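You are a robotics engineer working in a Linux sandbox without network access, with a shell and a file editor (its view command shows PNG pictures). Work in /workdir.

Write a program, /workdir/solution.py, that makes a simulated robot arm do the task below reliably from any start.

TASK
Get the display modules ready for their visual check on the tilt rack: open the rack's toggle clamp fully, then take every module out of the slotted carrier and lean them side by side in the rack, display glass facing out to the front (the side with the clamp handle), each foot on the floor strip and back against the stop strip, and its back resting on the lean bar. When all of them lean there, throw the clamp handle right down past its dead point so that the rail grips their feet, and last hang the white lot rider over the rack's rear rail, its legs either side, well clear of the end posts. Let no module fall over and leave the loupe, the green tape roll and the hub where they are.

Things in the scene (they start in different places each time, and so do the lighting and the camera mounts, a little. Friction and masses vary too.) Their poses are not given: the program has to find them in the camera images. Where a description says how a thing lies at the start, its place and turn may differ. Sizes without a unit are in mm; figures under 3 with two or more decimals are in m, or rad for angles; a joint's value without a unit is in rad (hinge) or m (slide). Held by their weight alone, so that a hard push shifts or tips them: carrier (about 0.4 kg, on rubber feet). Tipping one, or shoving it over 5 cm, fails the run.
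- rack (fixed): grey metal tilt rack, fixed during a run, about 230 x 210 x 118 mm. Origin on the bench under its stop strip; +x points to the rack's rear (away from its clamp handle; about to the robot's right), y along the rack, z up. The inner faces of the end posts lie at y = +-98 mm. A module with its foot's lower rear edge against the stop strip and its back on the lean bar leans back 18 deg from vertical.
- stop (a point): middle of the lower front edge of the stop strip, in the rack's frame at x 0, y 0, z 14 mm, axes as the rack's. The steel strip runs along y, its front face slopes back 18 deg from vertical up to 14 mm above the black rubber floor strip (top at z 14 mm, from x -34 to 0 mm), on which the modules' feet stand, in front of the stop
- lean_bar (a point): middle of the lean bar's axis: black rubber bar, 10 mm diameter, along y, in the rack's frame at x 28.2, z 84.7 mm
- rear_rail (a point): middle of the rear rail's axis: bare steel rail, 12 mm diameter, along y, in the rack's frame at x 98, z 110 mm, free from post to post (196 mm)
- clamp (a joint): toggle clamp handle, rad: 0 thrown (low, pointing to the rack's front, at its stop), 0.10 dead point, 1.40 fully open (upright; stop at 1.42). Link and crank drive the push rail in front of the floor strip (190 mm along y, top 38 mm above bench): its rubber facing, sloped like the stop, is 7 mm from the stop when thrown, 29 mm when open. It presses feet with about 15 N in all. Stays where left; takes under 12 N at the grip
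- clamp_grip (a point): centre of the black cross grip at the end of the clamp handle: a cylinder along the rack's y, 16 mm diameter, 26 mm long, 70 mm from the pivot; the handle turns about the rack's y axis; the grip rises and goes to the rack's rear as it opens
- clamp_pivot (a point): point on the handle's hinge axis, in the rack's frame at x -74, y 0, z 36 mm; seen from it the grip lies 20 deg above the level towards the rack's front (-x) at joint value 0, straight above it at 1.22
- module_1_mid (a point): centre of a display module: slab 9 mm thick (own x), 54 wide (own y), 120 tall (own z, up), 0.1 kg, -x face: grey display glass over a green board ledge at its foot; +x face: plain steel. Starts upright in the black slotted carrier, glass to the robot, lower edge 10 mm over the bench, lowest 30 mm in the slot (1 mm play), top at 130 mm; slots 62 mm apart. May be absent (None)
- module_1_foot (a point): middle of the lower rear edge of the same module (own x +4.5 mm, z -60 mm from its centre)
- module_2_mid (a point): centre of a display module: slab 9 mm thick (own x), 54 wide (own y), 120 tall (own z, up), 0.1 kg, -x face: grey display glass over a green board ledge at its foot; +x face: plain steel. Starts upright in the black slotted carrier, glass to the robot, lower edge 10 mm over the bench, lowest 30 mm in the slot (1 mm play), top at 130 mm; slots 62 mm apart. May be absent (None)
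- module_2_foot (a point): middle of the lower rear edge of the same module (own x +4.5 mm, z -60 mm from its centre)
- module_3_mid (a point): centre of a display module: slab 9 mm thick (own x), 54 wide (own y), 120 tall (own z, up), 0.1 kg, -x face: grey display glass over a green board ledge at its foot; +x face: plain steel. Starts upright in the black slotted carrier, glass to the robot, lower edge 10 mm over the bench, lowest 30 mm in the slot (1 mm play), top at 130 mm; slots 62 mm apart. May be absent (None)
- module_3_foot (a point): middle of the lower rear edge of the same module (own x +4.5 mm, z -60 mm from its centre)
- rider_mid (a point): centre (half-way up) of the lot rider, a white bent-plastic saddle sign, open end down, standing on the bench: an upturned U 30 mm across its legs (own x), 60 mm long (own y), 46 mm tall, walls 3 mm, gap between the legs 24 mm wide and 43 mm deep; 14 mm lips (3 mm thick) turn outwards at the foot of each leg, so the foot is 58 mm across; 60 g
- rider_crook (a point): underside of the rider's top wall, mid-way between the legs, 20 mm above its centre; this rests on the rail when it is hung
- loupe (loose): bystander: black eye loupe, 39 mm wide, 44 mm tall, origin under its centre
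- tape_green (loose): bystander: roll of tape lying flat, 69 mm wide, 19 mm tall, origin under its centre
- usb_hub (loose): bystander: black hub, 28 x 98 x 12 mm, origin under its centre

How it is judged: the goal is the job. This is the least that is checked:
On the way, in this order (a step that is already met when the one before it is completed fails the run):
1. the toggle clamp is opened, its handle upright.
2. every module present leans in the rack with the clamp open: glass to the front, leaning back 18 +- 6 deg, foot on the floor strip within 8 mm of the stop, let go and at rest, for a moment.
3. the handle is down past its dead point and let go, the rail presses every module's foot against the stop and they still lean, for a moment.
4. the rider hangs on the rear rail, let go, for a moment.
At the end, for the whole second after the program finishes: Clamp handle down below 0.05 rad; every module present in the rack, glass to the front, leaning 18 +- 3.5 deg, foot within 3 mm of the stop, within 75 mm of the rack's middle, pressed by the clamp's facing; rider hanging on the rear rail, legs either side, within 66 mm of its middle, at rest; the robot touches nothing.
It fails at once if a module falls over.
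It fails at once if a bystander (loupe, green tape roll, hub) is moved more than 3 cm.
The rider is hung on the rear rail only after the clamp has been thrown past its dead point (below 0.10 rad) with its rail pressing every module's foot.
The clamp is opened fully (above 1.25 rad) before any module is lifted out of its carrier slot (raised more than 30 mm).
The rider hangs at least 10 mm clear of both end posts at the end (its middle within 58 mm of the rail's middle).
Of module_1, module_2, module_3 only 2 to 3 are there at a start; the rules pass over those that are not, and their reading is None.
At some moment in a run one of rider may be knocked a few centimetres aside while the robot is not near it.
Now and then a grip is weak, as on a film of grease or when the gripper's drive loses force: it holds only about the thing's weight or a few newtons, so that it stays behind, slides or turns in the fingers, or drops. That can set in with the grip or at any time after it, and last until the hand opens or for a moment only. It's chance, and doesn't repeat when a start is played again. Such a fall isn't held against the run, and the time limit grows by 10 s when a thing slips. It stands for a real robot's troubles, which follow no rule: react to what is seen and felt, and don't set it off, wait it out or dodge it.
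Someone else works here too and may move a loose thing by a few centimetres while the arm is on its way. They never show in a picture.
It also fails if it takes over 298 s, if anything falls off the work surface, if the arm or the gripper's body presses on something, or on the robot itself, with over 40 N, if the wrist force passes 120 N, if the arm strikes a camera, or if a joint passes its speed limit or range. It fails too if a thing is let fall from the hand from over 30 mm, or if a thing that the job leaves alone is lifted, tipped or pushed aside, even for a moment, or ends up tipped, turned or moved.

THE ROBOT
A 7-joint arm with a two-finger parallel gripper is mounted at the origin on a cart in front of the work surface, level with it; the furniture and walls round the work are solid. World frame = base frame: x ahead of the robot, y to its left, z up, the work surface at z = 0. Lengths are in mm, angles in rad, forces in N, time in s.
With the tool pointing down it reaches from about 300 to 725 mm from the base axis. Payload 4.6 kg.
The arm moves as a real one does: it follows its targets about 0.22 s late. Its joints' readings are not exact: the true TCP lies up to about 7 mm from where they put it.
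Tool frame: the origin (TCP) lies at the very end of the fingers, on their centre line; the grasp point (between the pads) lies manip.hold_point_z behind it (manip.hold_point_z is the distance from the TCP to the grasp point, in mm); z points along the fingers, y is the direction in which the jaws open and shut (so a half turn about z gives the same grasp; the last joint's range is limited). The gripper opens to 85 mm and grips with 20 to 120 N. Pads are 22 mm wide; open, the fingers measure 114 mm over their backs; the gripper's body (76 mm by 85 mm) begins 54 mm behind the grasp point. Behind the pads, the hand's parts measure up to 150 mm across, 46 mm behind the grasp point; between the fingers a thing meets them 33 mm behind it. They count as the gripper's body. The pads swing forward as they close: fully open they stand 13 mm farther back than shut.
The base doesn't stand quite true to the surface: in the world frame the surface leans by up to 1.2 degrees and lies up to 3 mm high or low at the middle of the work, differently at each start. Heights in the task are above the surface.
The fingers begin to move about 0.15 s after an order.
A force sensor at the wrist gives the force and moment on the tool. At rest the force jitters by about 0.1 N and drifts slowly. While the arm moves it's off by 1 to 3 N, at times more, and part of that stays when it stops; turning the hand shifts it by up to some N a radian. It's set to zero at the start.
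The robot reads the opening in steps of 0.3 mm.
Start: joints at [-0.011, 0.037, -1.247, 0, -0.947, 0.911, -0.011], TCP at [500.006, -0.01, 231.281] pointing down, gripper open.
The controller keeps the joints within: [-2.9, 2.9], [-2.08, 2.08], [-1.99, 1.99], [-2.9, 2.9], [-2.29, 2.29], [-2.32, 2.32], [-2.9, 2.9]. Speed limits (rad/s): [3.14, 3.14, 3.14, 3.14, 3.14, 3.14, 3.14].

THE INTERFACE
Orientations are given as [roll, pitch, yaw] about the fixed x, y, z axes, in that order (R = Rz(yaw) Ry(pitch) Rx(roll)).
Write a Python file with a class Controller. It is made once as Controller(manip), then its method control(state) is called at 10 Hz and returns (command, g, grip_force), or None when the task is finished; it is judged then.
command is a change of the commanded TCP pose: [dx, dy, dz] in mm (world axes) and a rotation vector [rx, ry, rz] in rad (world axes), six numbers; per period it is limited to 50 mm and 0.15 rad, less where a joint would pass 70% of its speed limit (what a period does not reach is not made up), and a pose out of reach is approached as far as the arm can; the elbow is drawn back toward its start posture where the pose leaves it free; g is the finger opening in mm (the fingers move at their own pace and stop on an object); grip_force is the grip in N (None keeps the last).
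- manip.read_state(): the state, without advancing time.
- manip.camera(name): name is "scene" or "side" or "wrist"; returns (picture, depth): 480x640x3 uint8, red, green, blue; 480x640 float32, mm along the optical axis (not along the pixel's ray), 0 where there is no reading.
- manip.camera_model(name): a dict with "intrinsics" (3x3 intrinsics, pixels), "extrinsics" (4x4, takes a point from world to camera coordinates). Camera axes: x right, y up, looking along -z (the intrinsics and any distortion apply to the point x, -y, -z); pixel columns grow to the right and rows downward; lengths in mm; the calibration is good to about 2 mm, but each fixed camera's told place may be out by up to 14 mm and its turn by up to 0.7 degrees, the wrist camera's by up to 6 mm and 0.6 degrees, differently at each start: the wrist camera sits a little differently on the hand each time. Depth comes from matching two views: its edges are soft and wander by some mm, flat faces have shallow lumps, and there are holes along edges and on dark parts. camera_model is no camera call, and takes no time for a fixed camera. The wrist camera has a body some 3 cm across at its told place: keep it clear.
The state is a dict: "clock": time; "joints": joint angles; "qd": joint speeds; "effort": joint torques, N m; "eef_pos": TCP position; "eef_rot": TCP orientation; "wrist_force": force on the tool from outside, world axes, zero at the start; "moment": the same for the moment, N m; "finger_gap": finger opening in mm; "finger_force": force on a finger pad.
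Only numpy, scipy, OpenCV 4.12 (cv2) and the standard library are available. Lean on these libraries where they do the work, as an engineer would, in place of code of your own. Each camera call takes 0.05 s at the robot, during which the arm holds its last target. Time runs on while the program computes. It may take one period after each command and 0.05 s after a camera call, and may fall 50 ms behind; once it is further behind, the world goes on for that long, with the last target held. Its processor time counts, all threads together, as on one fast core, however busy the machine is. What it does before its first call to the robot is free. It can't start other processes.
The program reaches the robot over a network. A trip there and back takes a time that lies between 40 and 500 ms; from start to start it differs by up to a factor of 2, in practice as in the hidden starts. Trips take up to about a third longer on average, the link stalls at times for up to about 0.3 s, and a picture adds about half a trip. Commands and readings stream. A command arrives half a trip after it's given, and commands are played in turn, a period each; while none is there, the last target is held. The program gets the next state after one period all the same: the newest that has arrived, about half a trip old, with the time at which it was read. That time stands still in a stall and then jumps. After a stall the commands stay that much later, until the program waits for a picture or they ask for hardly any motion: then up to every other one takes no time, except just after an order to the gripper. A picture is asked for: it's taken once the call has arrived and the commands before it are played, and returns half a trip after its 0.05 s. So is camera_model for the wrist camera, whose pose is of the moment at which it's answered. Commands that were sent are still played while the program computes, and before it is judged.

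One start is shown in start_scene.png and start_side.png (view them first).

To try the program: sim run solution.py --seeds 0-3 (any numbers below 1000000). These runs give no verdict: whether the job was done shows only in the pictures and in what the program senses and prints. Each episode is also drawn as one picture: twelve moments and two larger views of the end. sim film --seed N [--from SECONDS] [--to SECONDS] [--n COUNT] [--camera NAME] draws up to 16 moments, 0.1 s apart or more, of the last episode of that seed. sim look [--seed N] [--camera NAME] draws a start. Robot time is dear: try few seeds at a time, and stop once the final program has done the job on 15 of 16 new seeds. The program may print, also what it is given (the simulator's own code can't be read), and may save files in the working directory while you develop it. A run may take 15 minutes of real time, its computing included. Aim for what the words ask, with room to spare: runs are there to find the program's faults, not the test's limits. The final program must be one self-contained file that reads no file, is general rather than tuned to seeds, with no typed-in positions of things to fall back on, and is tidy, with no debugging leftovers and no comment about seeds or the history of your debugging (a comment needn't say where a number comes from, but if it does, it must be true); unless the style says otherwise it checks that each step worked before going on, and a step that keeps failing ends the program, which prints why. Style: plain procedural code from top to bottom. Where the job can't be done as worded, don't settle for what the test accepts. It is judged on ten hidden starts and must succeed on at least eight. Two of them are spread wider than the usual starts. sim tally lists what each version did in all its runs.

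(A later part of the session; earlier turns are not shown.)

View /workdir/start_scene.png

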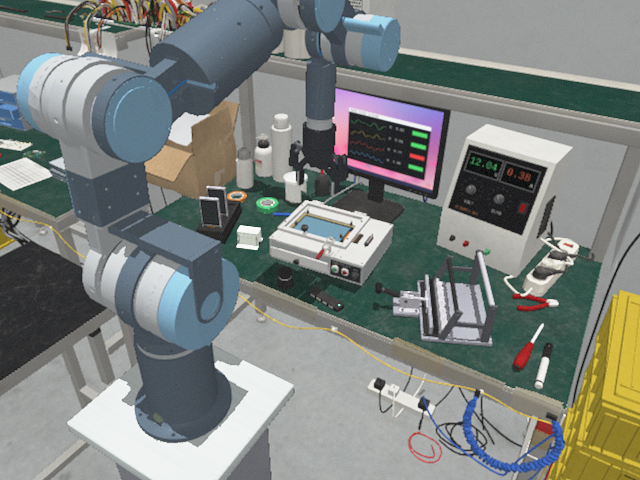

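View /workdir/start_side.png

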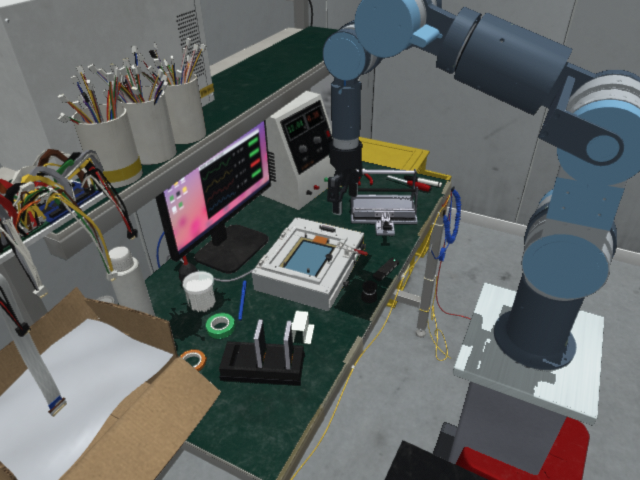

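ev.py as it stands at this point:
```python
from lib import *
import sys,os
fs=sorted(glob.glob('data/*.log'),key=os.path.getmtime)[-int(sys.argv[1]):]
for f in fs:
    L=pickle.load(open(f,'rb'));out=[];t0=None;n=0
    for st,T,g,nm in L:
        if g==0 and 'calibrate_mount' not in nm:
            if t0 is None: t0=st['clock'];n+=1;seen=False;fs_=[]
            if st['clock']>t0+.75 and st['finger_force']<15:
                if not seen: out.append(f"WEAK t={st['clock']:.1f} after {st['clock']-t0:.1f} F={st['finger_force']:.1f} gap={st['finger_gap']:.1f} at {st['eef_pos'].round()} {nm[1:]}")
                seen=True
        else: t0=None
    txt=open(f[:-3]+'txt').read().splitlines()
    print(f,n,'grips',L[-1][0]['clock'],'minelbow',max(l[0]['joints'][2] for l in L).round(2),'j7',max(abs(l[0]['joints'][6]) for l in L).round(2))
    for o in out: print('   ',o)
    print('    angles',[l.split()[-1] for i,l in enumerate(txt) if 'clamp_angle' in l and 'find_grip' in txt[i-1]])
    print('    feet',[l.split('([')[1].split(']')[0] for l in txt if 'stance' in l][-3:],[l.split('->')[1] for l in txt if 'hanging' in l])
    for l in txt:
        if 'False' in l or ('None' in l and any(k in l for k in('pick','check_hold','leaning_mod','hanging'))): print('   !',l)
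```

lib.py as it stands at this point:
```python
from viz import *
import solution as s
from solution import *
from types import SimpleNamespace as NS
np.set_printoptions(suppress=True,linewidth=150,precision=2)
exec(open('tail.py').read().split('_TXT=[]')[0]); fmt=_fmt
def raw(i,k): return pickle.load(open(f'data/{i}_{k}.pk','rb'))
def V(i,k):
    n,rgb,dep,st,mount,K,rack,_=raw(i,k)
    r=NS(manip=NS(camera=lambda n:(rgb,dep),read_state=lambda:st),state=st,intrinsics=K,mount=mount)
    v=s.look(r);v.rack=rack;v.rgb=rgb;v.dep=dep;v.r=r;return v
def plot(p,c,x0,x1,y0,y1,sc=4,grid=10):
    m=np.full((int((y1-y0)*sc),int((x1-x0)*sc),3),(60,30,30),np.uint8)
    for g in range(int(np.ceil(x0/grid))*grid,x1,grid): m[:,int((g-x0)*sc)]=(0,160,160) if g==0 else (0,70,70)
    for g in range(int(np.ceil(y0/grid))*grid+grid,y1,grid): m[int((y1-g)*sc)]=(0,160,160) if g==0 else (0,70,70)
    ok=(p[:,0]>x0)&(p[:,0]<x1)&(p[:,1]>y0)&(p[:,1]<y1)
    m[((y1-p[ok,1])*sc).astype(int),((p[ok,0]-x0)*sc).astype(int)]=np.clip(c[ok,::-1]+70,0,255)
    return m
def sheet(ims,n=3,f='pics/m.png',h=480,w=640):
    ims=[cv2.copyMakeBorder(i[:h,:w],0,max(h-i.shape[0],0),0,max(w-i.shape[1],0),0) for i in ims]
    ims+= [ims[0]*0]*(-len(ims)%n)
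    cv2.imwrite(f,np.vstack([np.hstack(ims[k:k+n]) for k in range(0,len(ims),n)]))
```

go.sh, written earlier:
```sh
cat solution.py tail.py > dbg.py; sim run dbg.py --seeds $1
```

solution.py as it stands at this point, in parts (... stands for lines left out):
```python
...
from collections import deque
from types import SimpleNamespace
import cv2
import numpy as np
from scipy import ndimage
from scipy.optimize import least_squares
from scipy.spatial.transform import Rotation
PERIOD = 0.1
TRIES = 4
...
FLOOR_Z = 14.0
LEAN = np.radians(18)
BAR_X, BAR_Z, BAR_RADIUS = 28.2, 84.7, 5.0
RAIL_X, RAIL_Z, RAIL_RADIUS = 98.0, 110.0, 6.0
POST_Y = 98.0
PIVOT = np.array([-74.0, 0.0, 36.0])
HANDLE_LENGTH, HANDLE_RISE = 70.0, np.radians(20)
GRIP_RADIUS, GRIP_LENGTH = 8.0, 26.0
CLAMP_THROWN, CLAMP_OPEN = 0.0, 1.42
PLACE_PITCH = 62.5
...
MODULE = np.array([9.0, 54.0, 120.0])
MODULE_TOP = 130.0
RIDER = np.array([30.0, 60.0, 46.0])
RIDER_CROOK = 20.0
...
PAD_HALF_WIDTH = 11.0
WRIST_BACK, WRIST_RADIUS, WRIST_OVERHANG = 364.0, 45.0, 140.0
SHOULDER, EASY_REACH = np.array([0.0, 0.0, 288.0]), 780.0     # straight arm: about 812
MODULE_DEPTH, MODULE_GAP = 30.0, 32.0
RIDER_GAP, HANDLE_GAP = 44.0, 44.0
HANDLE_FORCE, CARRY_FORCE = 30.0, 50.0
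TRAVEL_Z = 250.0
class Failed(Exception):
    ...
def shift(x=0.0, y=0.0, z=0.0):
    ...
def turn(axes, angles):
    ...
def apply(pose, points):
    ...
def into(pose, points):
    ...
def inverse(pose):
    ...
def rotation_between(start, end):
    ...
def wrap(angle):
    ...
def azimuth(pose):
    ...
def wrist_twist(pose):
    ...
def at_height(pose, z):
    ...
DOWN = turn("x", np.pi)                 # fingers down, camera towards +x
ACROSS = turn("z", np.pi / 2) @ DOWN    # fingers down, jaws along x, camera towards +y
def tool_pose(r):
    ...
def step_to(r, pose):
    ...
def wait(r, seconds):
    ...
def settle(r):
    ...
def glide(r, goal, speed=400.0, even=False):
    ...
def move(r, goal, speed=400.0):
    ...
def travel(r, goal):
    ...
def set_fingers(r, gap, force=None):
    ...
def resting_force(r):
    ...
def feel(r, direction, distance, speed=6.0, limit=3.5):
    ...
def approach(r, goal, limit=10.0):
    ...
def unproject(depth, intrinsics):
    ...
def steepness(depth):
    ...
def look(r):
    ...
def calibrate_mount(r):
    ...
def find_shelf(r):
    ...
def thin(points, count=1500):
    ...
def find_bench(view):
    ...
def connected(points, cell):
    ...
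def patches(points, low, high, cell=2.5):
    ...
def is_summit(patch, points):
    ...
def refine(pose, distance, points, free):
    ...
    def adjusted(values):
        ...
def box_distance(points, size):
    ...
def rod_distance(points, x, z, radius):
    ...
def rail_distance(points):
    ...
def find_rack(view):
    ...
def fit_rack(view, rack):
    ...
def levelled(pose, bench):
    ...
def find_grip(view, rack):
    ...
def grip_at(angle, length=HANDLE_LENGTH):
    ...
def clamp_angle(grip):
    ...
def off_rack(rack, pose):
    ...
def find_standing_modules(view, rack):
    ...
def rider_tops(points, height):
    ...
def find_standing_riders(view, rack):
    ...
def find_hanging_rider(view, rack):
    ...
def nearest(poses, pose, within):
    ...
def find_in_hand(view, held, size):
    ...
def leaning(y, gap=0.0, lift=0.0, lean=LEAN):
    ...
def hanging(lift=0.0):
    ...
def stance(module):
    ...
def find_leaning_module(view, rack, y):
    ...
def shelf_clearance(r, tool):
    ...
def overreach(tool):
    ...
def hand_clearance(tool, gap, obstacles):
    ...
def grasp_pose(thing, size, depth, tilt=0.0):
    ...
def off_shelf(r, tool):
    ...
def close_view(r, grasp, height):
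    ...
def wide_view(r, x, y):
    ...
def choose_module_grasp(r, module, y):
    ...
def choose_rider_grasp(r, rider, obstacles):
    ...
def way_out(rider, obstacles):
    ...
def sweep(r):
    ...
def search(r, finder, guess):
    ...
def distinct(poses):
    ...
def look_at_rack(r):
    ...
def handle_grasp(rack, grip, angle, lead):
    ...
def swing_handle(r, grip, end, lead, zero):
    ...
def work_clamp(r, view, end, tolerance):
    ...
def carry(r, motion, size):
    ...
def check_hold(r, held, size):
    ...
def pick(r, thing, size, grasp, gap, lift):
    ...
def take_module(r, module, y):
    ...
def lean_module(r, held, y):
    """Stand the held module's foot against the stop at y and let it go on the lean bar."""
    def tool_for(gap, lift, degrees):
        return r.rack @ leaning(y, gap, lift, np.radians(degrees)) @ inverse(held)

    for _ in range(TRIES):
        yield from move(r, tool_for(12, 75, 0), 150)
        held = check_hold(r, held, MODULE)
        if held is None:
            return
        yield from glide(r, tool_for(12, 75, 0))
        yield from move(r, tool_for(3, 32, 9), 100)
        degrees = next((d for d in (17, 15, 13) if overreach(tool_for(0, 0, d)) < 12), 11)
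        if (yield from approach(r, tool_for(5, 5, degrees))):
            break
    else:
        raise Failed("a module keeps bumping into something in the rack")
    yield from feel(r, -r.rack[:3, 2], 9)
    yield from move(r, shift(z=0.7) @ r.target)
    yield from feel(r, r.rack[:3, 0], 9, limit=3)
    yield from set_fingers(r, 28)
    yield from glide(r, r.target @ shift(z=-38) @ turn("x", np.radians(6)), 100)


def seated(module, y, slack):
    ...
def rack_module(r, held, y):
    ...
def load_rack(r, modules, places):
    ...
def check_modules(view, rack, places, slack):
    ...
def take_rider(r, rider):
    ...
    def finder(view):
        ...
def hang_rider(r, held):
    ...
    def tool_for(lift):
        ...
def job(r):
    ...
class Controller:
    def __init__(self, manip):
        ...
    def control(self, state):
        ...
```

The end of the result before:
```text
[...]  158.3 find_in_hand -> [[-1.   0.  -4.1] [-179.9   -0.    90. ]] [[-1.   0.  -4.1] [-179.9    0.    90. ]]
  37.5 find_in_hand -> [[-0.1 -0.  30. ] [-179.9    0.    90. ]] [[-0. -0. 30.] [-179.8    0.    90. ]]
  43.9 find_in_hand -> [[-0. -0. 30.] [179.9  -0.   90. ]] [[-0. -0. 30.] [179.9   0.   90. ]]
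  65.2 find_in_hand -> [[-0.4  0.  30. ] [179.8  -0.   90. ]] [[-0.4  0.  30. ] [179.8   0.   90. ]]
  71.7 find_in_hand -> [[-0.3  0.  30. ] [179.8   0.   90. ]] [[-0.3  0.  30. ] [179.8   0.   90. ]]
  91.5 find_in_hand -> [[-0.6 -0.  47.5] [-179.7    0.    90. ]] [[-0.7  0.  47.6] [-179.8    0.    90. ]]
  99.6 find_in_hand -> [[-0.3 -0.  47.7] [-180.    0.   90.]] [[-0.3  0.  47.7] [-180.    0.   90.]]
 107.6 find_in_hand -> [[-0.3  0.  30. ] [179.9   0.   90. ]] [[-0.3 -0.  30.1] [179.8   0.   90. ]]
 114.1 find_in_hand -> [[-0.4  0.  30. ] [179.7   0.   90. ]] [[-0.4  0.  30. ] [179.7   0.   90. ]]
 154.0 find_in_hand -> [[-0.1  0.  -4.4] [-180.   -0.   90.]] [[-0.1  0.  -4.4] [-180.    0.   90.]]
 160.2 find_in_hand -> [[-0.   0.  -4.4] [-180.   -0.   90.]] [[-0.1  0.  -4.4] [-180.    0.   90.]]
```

```bash
cd /workdir; sed -i 's/turn("x", np.radians(6))/turn("x", np.radians(-6))/' solution.py; grep -B8 -A8 '143.4 find_in' data/065038664.txt; bash go.sh 9 "('rack_module',230)" ;  bash go.sh 10-12; python3 ev.py 4
```

```text
 135.3 search [3.1s] -> ([[517.3 254.4  27.6] [ -0.4  -0.5 152.1]])
 135.3 choose_rider_grasp -> ([[517.3 254.4  27.6] [  0.4   0.5 -27.9]], [[517.2 254.5  22.6] [-179.5   -0.4   62.1]])
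 137.6 shot 27 wrist
 137.6 find_standing_riders -> ([[516.1 254.1  26.5] [ -0.2  -0.5 154. ]])
 137.6 choose_rider_grasp -> ([[516.1 254.1  26.5] [  0.2   0.5 -26. ]], [[516.1 254.1  21.5] [-179.5   -0.2   64. ]])
 141.2 approach [1.9s] -> True
 142.1 set_fingers [0.9s] -> 29.90
 143.4 shot 28 wrist
 143.4 find_in_hand -> [[14.4 -0.  13.1] [-179.7    0.    90. ]]
 143.4 check_hold -> [[14.4 -0.  13.1] [-179.7    0.    90. ]]
 143.6 approach [0.3s] -> True
 144.3 set_fingers [0.7s] -> 44.05
 144.7 pick [7.1s] -> None
 144.7 choose_rider_grasp -> ([[516.1 254.1  26.5] [  0.2   0.5 -26. ]], [[516.1 254.1  21.5] [-179.5   -0.2   64. ]])
 146.5 shot 29 wrist
 146.5 find_standing_riders -> ([[516.2 254.   26.8] [ -0.2  -0.5 155. ]])
 146.5 choose_rider_grasp -> ([[516.2 254.   26.8] [  0.2   0.5 -25. ]], [[516.2 254.1  21.8] [-179.5   -0.2   65. ]])
seed 9: ran (45.27 s, 0.17 s of it while the program computed)
  peaks (forces smoothed over 0.04 s; joint_speed as a share of its limit): {'wrist_N': 30.8, 'joint_speed': 0.51}; upsets: ['rider knocked at 41.4 s']
  printed:
    id 071856745
    Stopped: a module has slipped from the fingers and fallen.
seed 9 drawn, picture: /workdir/pics/film_16_9.png
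1 run
seed 10: ran (130.25 s, 0.5 s of it while the program computed)
  peaks (forces smoothed over 0.04 s; joint_speed as a share of its limit): {'wrist_N': 36.3, 'joint_speed': 0.43}; upsets: ['rider knocked at 49.7 s']
  printed:
    id 072053610
    Job done.
seed 11: ran (150.86 s, 0.66 s of it while the program computed)
  peaks (forces smoothed over 0.04 s; joint_speed as a share of its limit): {'wrist_N': 38.87, 'joint_speed': 0.44}; upsets: ['rider knocked at 27.2 s']
  printed:
    id 072052356
    Job done.
seed 12: ran (146.2 s, 0.66 s of it while the program computed)
  peaks (forces smoothed over 0.04 s; joint_speed as a share of its limit): {'wrist_N': 36.91, 'joint_speed': 0.44}; upsets: ['rider knocked at 10.1 s']
  printed:
    id 072052469
    Job done.
seed 10 drawn, picture: /workdir/pics/film_19_10.png
seed 11 drawn, picture: /workdir/pics/film_19_11.png
seed 12 drawn, picture: /workdir/pics/film_19_12.png
3 run
data/071856745.log 2 grips 43.75 minelbow -0.73 j7 1.51
    WEAK t=41.0 after 5.0 F=0.0 gap=13.1 at [512. 134. 251.] ['load_rack', 'rack_module', 'carry']
    angles ['0.02', '1.43']
    feet [] []
data/072053610.log 5 grips 128.8583 minelbow -0.42 j7 1.41
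    WEAK t=39.4 after 3.1 F=7.7 gap=8.8 at [504. 330. 221.] ['load_rack', 'take_module', 'carry']
    WEAK t=114.7 after 5.0 F=4.8 gap=29.9 at [597.  90. 194.] ['hang_rider', 'carry']
    angles ['0.00', '1.43', '1.43', '0.00']
    feet [' -0.3 -27.7  14.2', '-1.2 33.  14.3', ' -0.3 -27.8  14. '] [' [ 96.2   3.  119.2]']
data/072052356.log 6 grips 149.4417 minelbow -0.62 j7 1.85
    angles ['0.02', '1.39', '1.39', '0.02']
    feet ['-1.4 64.2 14.6', '-0.7  3.2 14.5', ' -0.8 -58.   14.7'] [' [ 98.6   2.2 119.4]']
data/072052469.log 7 grips 144.825 minelbow -0.6 j7 1.58
    WEAK t=109.7 after 0.8 F=12.2 gap=29.9 at [535. 303.  16.] ['take_rider', 'pick', 'set_fingers', 'wait']
    WEAK t=119.0 after 0.8 F=8.7 gap=29.9 at [537. 304.  17.] ['take_rider', 'pick', 'set_fingers', 'wait']
    angles ['0.01', '1.43', '1.43', '0.01']
    feet [' -1.6 -27.9  14.5', '-0.7 33.1 14.3', ' -0.6 -27.4  14.4'] [' [ 95.3   2.8 119.2]']
   !  113.3 pick [8.1s] -> None
   !  121.5 pick [6.7s] -> None
```

View /workdir/pics/film_16_9.png

```bash
cd /workdir; grep -h in_hand data/072053610.txt data/072052469.txt; python3 -c "
from lib import *
L=pickle.load(open('data/072053610.log','rb'))
for a,b in ((39,44),(114.4,118)): print(' '.join(f\"{l[0]['finger_force']:.0f}\" for l in L if a<l[0]['clock']<b))
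o=[];v=V('065038664',28);q=into(v.tool,v.points)*[1,1,-1];m=abs(q[:,1])<13
o=[v.rgb[...,::-1],plot(q[m][:,[0,2]],v.colours[m],-80,80,-60,60,4)]
v=V('071856745',13);o+=[v.rgb[...,::-1]]
o+=[V('071856745',k).rgb[...,::-1] for k in (5,6,7)]
sheet(o)"
```

View /workdir/pics/m.png

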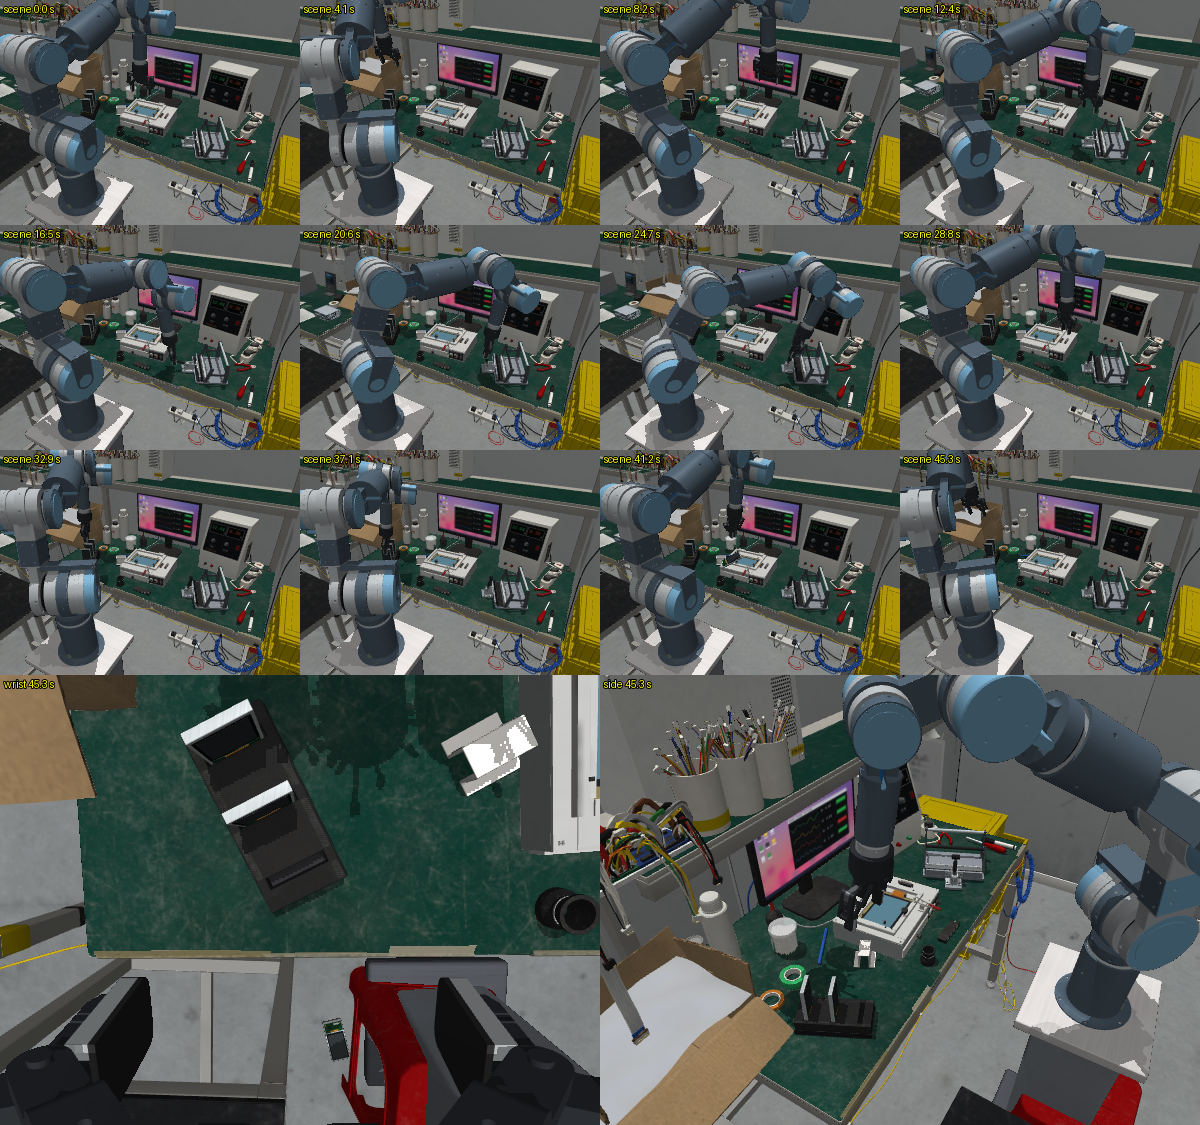

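```text
  38.1 find_in_hand -> [[-0.9  0.  31.2] [-179.6    0.    90. ]]
  44.2 find_in_hand -> [[-1.  0. 34.] [-179.5    0.    90. ]]
  64.8 find_in_hand -> [[-0.8  0.  31. ] [-179.8    0.    90. ]]
  71.1 find_in_hand -> [[-1.   0.  31.1] [179.9   0.   90. ]]
 111.5 find_in_hand -> [[-0.3 -0.  -3.8] [169.9   0.   90. ]]
 117.9 find_in_hand -> [[-1.2 -0.  -1.2] [169.2  -0.   90. ]]
  37.4 find_in_hand -> [[-0.6  0.  30.3] [180.   0.  90.]]
  43.6 find_in_hand -> [[-0.4  0.  30.3] [180.  -0.  90.]]
  63.9 find_in_hand -> [[-0.5  0.  30.3] [179.9   0.   90. ]]
  70.5 find_in_hand -> [[-0.5  0.  30.3] [180.   0.  90.]]
 110.8 find_in_hand -> [[-0.9  0.  -4.8] [-179.8    0.    90. ]]
 120.2 find_in_hand -> [[13.  -0.  12.8] [-179.8    0.    90. ]]
 128.3 find_in_hand -> [[ 0. -0. -4.] [-179.9    0.    90. ]]
 134.7 find_in_hand -> [[-0.1  0.  -4. ] [-180.    0.   90.]]
51 51 36 8 56 56 56 56 56 56 56 56 56 56 56 56 56 56 56 56 56 56 56 56 56 56 56 56 56 56 56 56 56 56 56 56 56 56 56 56 56 56 56 56 56 56 56 56 56 56
49 49 50 5 56 56 56 56 56 56 56 56 56 56 56 56 56 56 56 56 56 56 56 56 56 56 56 56 56 56 56 56 56 56
```

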